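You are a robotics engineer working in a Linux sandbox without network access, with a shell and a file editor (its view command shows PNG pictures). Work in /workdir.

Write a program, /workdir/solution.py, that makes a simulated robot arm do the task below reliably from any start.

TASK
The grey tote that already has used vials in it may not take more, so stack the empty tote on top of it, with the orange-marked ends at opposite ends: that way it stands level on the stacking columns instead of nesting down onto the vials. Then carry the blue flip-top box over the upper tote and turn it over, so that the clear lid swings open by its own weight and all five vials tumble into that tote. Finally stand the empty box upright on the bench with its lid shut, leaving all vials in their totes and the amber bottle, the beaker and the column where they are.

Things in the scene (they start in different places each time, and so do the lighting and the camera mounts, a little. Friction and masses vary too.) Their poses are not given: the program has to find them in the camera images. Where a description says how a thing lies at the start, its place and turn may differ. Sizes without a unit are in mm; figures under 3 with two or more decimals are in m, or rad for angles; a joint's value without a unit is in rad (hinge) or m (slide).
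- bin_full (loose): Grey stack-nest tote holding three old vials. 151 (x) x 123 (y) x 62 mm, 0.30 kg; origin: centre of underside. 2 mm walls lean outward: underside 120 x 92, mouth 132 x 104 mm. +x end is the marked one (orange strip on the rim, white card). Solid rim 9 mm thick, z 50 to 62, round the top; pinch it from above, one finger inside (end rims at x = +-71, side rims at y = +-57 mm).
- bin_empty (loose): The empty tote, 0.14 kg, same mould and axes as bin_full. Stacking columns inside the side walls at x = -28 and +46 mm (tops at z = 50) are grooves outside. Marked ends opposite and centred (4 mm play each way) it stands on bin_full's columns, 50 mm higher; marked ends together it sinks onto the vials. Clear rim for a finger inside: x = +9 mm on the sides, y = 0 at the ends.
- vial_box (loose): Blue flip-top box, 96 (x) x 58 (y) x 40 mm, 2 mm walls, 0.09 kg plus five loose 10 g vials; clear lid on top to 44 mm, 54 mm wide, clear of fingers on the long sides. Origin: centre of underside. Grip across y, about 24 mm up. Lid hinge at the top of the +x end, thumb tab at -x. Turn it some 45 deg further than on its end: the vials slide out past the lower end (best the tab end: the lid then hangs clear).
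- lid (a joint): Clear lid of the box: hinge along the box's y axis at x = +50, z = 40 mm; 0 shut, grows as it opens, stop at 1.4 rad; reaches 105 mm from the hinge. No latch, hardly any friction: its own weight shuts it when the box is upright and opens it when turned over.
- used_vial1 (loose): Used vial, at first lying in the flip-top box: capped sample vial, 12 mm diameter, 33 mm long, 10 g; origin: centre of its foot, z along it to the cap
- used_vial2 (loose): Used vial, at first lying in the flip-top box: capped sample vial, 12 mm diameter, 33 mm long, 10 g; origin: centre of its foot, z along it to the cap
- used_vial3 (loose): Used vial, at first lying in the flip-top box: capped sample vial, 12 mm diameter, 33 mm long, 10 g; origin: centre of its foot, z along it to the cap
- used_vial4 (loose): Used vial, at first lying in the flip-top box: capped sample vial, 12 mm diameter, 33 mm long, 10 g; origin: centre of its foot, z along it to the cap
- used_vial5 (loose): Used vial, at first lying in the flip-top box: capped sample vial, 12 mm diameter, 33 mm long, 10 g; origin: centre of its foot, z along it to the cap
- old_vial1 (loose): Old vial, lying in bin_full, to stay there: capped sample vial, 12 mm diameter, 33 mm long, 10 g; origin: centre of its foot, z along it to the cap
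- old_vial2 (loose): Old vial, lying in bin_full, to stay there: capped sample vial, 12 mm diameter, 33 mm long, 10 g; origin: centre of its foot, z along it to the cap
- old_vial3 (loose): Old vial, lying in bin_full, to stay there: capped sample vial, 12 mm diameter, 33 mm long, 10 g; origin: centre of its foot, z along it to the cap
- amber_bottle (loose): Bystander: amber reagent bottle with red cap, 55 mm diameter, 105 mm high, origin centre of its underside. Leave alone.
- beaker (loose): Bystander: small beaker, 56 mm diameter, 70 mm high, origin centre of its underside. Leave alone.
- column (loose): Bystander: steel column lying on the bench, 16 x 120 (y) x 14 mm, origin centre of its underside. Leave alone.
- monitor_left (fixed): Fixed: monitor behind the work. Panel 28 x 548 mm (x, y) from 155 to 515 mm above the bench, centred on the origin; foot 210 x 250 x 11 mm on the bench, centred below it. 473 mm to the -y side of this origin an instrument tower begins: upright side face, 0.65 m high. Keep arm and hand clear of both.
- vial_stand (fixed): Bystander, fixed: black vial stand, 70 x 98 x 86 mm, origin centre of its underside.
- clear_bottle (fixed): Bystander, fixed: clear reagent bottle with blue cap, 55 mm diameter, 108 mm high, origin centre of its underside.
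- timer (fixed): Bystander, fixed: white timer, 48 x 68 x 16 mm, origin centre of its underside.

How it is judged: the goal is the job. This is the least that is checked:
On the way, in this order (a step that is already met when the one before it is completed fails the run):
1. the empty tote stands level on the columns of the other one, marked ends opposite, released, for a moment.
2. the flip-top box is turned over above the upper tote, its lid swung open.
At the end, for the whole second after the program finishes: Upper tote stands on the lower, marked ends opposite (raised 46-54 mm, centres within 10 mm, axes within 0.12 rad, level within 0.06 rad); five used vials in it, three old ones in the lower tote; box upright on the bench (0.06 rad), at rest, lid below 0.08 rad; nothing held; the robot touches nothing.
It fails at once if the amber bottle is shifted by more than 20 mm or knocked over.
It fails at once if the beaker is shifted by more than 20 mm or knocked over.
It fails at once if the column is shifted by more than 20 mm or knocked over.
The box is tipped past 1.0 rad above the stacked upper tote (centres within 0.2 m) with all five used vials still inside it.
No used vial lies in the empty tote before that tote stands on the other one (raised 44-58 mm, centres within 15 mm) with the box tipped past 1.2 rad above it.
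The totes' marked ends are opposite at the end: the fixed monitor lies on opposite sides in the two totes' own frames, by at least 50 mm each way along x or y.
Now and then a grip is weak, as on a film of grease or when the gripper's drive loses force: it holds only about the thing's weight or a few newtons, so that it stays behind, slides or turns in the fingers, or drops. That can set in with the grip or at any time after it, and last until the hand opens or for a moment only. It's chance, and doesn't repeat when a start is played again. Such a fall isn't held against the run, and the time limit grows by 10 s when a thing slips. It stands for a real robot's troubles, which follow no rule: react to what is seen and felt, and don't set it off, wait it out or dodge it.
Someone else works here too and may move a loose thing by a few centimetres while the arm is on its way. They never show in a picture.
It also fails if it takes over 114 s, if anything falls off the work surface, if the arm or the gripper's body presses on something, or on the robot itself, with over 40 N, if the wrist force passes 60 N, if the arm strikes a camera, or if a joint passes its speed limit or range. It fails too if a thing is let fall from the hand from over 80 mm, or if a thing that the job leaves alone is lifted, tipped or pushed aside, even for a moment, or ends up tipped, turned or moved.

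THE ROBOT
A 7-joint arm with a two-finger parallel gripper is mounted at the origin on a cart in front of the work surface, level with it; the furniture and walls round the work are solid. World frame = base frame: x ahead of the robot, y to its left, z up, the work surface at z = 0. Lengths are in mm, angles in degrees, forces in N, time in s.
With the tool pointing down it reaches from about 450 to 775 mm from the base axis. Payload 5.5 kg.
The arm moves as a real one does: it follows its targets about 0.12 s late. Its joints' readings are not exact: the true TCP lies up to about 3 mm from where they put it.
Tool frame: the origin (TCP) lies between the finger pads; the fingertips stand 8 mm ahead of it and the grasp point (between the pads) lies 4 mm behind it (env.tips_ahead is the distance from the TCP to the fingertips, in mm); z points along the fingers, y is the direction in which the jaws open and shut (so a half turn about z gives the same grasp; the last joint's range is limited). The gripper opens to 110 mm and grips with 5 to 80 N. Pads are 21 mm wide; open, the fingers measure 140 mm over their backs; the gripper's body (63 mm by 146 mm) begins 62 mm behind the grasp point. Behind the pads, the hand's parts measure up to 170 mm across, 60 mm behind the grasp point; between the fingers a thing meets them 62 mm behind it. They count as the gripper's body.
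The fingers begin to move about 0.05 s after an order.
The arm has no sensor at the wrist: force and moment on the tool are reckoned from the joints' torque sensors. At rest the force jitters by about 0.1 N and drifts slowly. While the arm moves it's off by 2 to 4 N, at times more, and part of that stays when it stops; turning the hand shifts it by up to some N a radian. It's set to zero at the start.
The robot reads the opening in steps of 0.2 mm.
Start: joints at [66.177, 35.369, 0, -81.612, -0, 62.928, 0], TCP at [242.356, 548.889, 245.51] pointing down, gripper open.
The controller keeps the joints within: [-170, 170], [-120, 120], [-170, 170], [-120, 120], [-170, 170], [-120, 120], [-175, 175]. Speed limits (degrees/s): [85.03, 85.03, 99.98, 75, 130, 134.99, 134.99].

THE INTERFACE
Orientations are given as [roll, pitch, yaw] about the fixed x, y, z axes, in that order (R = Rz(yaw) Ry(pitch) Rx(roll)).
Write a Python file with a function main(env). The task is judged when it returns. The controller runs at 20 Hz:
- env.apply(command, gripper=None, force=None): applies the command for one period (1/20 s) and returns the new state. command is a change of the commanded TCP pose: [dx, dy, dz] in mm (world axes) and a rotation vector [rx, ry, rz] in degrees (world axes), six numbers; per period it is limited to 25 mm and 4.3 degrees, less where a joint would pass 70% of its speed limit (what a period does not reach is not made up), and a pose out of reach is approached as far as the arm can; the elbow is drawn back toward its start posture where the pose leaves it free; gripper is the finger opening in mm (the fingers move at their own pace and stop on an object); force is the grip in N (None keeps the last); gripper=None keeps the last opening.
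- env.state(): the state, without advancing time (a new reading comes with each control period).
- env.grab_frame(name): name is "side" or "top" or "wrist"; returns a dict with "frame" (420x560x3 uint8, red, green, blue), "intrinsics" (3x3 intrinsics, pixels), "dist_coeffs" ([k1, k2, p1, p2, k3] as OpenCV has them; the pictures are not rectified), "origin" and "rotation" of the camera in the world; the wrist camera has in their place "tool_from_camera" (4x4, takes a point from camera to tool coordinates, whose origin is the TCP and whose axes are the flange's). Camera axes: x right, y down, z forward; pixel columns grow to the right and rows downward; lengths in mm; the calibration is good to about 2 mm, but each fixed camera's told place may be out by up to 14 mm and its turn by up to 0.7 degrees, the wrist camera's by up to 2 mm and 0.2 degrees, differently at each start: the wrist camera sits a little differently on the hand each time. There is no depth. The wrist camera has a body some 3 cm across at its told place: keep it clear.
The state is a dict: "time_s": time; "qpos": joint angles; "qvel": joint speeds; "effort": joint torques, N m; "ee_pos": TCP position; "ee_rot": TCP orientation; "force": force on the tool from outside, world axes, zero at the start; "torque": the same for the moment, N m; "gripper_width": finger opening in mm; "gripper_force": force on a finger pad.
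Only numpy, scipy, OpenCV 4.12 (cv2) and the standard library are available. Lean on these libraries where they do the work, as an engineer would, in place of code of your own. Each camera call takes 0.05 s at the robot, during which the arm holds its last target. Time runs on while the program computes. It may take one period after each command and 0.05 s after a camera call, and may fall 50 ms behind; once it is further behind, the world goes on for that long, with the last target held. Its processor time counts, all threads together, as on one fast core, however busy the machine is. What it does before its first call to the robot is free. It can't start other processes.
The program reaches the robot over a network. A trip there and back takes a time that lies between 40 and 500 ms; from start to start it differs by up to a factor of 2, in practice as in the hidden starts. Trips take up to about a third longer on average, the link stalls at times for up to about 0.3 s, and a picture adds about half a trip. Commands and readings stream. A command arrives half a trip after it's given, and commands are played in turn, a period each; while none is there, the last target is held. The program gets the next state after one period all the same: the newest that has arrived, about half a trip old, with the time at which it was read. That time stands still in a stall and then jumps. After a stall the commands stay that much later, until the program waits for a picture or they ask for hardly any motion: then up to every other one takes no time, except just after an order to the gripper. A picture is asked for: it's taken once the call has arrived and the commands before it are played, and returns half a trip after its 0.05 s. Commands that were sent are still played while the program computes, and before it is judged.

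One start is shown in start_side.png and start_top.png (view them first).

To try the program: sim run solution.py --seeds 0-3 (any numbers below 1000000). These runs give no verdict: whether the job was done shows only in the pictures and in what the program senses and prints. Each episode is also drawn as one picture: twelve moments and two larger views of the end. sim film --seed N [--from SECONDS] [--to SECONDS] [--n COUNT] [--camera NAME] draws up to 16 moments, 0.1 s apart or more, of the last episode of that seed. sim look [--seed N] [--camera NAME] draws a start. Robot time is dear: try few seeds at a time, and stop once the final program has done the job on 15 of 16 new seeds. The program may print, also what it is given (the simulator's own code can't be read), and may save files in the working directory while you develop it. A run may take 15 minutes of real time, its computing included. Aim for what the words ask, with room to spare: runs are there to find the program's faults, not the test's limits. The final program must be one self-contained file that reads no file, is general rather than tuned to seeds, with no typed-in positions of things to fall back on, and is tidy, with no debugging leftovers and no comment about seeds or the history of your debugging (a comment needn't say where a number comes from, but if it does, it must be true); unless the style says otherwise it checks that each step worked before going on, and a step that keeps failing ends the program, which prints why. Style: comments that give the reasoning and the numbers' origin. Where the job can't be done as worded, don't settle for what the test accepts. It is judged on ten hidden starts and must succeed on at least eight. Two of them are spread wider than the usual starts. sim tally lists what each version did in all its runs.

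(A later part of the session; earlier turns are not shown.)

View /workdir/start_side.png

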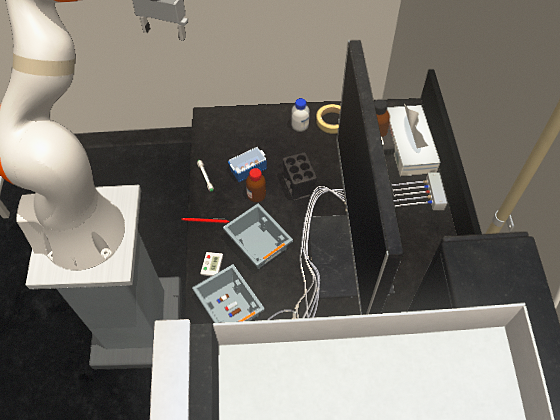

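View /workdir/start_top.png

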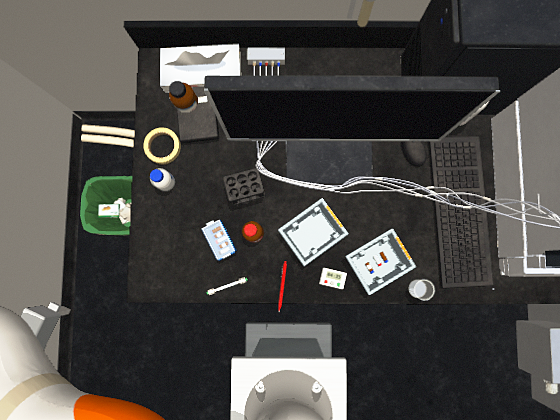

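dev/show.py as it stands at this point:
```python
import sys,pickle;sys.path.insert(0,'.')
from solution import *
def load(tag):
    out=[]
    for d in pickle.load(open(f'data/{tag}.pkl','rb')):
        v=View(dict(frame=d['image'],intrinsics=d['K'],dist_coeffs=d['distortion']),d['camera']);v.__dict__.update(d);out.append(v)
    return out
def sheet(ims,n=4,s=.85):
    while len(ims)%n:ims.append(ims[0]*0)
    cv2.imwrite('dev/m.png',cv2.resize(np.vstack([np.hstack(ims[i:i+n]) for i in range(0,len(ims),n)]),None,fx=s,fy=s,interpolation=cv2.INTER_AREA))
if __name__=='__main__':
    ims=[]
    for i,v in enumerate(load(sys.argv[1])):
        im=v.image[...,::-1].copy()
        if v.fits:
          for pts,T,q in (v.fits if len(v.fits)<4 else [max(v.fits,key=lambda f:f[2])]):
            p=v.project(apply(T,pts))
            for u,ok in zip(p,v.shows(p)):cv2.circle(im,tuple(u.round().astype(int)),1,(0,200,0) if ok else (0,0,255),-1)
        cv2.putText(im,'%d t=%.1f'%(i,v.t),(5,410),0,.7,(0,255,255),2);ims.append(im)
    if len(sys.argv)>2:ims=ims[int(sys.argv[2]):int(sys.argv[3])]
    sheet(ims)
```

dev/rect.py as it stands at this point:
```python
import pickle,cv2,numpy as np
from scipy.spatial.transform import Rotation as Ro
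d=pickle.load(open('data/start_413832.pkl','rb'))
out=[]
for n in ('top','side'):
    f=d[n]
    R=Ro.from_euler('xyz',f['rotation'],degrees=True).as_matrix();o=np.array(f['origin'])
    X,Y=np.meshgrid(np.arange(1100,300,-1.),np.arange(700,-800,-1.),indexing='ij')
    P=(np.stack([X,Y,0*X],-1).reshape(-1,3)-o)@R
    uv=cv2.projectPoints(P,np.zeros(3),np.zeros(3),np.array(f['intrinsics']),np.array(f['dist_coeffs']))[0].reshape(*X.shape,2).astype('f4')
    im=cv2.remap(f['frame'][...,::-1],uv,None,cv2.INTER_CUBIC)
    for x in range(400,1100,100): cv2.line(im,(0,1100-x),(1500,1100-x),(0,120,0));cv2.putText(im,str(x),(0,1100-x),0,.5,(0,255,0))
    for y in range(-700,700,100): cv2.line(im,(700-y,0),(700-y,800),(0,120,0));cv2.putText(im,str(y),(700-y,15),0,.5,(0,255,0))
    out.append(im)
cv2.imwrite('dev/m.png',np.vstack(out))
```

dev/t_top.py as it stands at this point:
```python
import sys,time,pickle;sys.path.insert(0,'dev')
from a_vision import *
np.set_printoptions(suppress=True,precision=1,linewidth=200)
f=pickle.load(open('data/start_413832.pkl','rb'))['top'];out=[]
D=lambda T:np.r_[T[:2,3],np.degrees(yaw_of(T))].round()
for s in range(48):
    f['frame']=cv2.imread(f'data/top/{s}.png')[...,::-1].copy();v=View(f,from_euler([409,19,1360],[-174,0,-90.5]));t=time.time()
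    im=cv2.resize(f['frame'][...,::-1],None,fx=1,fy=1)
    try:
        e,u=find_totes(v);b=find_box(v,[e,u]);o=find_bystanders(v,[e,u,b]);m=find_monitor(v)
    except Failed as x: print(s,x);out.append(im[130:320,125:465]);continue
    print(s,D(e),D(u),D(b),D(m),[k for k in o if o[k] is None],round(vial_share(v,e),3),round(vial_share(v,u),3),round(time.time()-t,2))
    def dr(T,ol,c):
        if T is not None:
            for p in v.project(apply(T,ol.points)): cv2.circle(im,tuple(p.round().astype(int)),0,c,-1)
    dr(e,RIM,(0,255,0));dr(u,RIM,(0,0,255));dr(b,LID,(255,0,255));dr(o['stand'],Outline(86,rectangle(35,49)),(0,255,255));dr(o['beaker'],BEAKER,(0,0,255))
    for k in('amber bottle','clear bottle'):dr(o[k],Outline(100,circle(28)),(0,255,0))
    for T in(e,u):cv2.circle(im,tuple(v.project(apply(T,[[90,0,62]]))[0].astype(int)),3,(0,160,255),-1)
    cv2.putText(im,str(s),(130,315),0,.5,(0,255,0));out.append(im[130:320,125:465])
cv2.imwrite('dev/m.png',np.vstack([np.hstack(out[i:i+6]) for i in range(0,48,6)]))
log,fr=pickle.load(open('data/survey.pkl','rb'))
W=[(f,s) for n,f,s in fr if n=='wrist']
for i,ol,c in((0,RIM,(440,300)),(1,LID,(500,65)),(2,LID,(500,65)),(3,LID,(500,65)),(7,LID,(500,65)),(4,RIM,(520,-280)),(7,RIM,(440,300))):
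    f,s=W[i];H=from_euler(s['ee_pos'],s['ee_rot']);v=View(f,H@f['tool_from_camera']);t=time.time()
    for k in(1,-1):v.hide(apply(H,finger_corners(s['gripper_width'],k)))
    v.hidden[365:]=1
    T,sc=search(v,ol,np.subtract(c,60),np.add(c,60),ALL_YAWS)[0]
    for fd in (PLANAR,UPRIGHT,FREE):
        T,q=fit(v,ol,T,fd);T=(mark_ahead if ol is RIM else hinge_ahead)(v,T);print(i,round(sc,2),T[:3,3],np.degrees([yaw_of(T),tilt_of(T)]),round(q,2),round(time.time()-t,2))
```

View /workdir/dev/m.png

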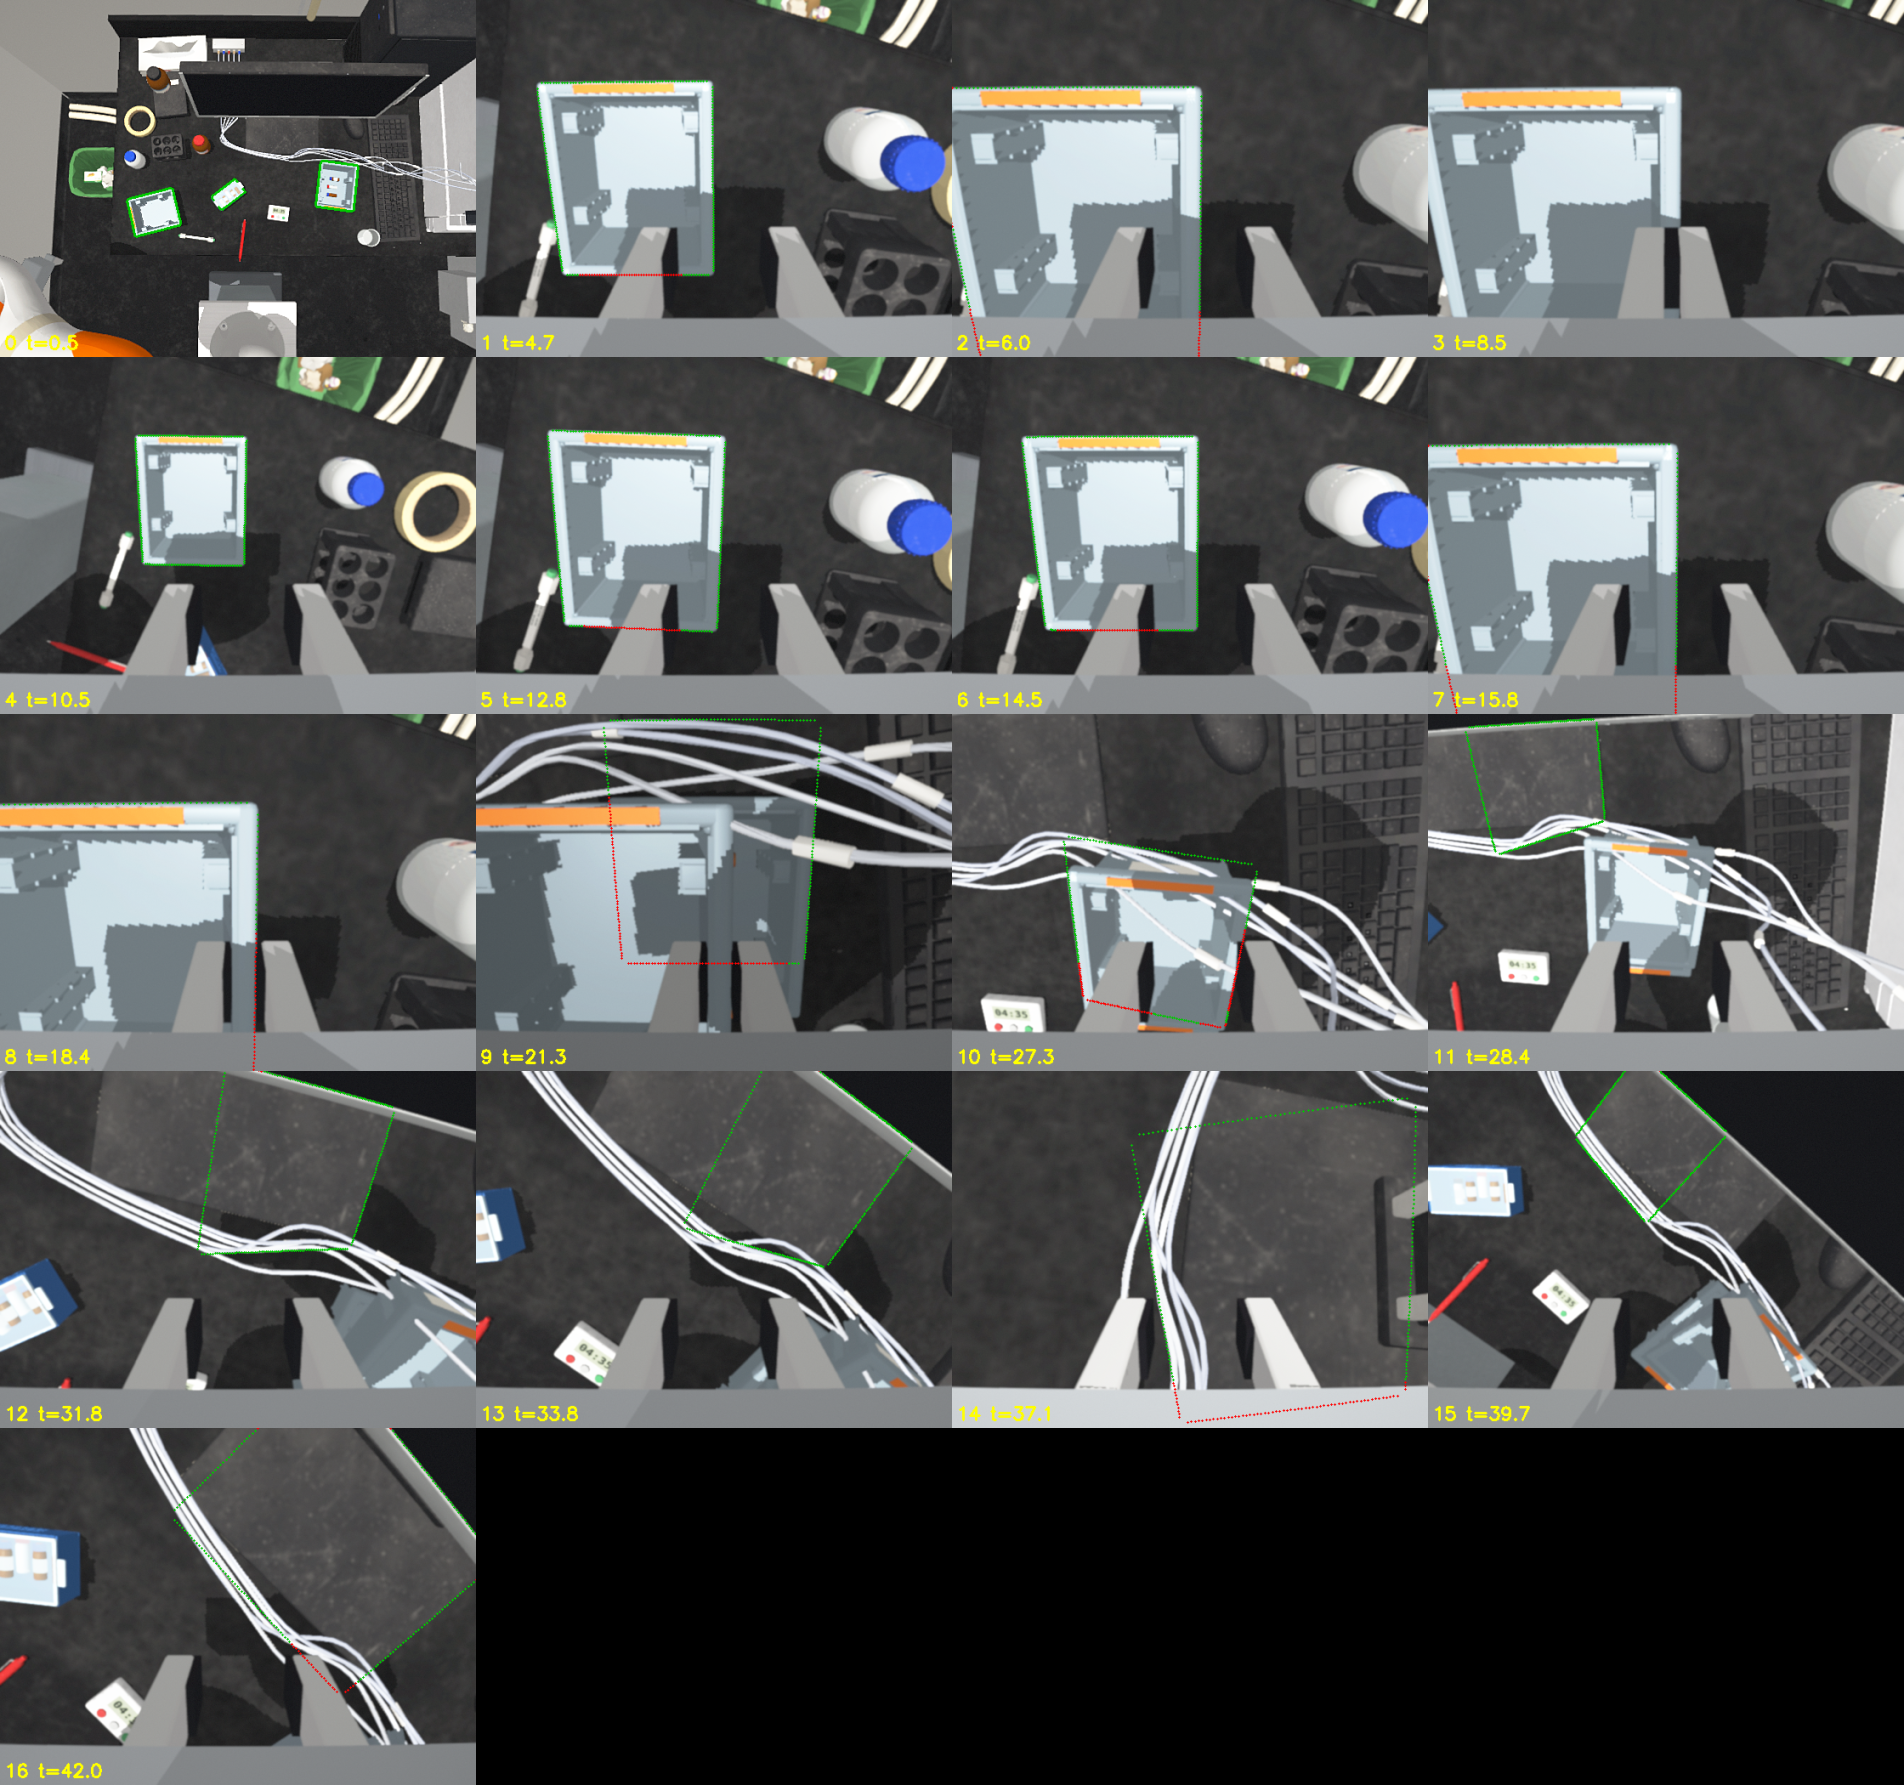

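```bash
cd /workdir; cat > dev/t_col.py <<'E'
from show import *
np.set_printoptions(suppress=True,precision=3,linewidth=200)
f=pickle.load(open('data/start_413832.pkl','rb'))['top']
for s in range(0,48,2):
    f['frame']=cv2.imread(f'data/top/{s}.png')[...,::-1].copy();v=View(f,from_euler([409,19,1360],[-174,0,-90.5]))
    e,u=find_totes(v);I=cv2.blur(v.image.astype('f4'),(3,3));c=(I[...,1]-I[...,0])/(I[...,1]+10)
    P=apply(e,grid(span(70,30),span(56,30),[60]));cab=I[165:215,330:480];m=cab[...,0]>110
    print(s,np.percentile(v.sample(c,P),[10,50,90]),np.percentile(v.sample(v.red,P),[5,90]),'cable',np.percentile(c[165:215,330:480][m],[50,90]),'bench',np.median(c[200:290,150:430]).round(3),np.median(v.red[200:290,150:430]))
V=load(41383);ims=[]
for i in (9,10,11,12):
    v=V[i];I=cv2.blur(v.image.astype('f4'),(3,3));c=(I[...,1]-I[...,0])/(I[...,1]+10)
    g=lambda a:cv2.cvtColor(np.clip(a,0,255).astype('u1'),cv2.COLOR_GRAY2BGR)
    ims+=[v.image[...,::-1],g(1.5*cv2.morphologyEx(v.red,cv2.MORPH_OPEN,cv2.getStructuringElement(2,(25,25)))),g(c*1500+70)]
sheet(ims,3,1)
E
python3 dev/t_col.py
```

View /workdir/dev/m.png

```text
0 [0.033 0.04  0.09 ] [ 89. 245.] cable [0.014 0.086] bench -0.009 54.0
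2 [0.039 0.051 0.08 ] [ 66. 244.] cable [0.001 0.067] bench -0.02 54.0
4 [0.041 0.05  0.09 ] [ 64. 244.] cable [0.008 0.039] bench -0.016 51.0
6 [0.044 0.054 0.087] [ 72. 236.] cable [0.011 0.024] bench 0.008 53.0
8 [0.011 0.017 0.056] [ 72. 254.] cable [-0.021  0.028] bench -0.05 54.0
10 [0.042 0.052 0.066] [103.95 224.  ] cable [0.001 0.05 ] bench -0.023 58.0
12 [0.049 0.058 0.095] [ 72.  239.1] cable [0.015 0.032] bench -0.007 47.0
14 [0.025 0.034 0.069] [ 88. 250.] cable [-0.009  0.045] bench -0.026 57.0
16 [0.054 0.061 0.094] [ 68.95 235.  ] cable [0.013 0.034] bench -0.007 49.0
18 [0.041 0.049 0.086] [ 95.  232.1] cable [0.008 0.075] bench -0.023 53.0
20 [0.065 0.077 0.086] [ 91.  191.1] cable [0.005 0.021] bench -0.004 54.0
22 [0.015 0.022 0.056] [ 83. 255.] cable [-0.014 -0.004] bench -0.039 54.0
24 [0.045 0.053 0.094] [ 47. 241.] cable [0.004 0.017] bench -0.014 49.0
26 [0.045 0.054 0.102] [ 81. 242.] cable [0.021 0.04 ] bench 0.008 56.0
28 [0.05  0.061 0.108] [ 68. 237.] cable [0.024 0.059] bench -0.003 47.0
30 [0.076 0.088 0.097] [ 74.95 220.  ] cable [0.013 0.073] bench 0.0 50.0
32 [0.051 0.059 0.115] [ 58.  242.1] cable [0.032 0.052] bench 0.011 50.0
34 [0.028 0.038 0.059] [ 84. 238.] cable [-0.009  0.054] bench -0.02 57.0
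36 [0.034 0.044 0.064] [ 79.95 238.  ] cable [-0.008  0.046] bench -0.021 56.0
38 [0.044 0.052 0.096] [ 84.95 241.  ] cable [0.008 0.021] bench 0.011 62.0
40 [0.041 0.054 0.104] [ 77. 240.] cable [0.016 0.034] bench 0.014 56.0
42 [0.057 0.093 0.102] [ 71. 227.] cable [0.021 0.035] bench 0.018 55.0
44 [0.059 0.067 0.072] [ 81. 215.] cable [-0.009  0.068] bench -0.032 45.0
46 [0.036 0.043 0.087] [ 81. 244.] cable [-0.004  0.019] bench -0.025 52.0
```

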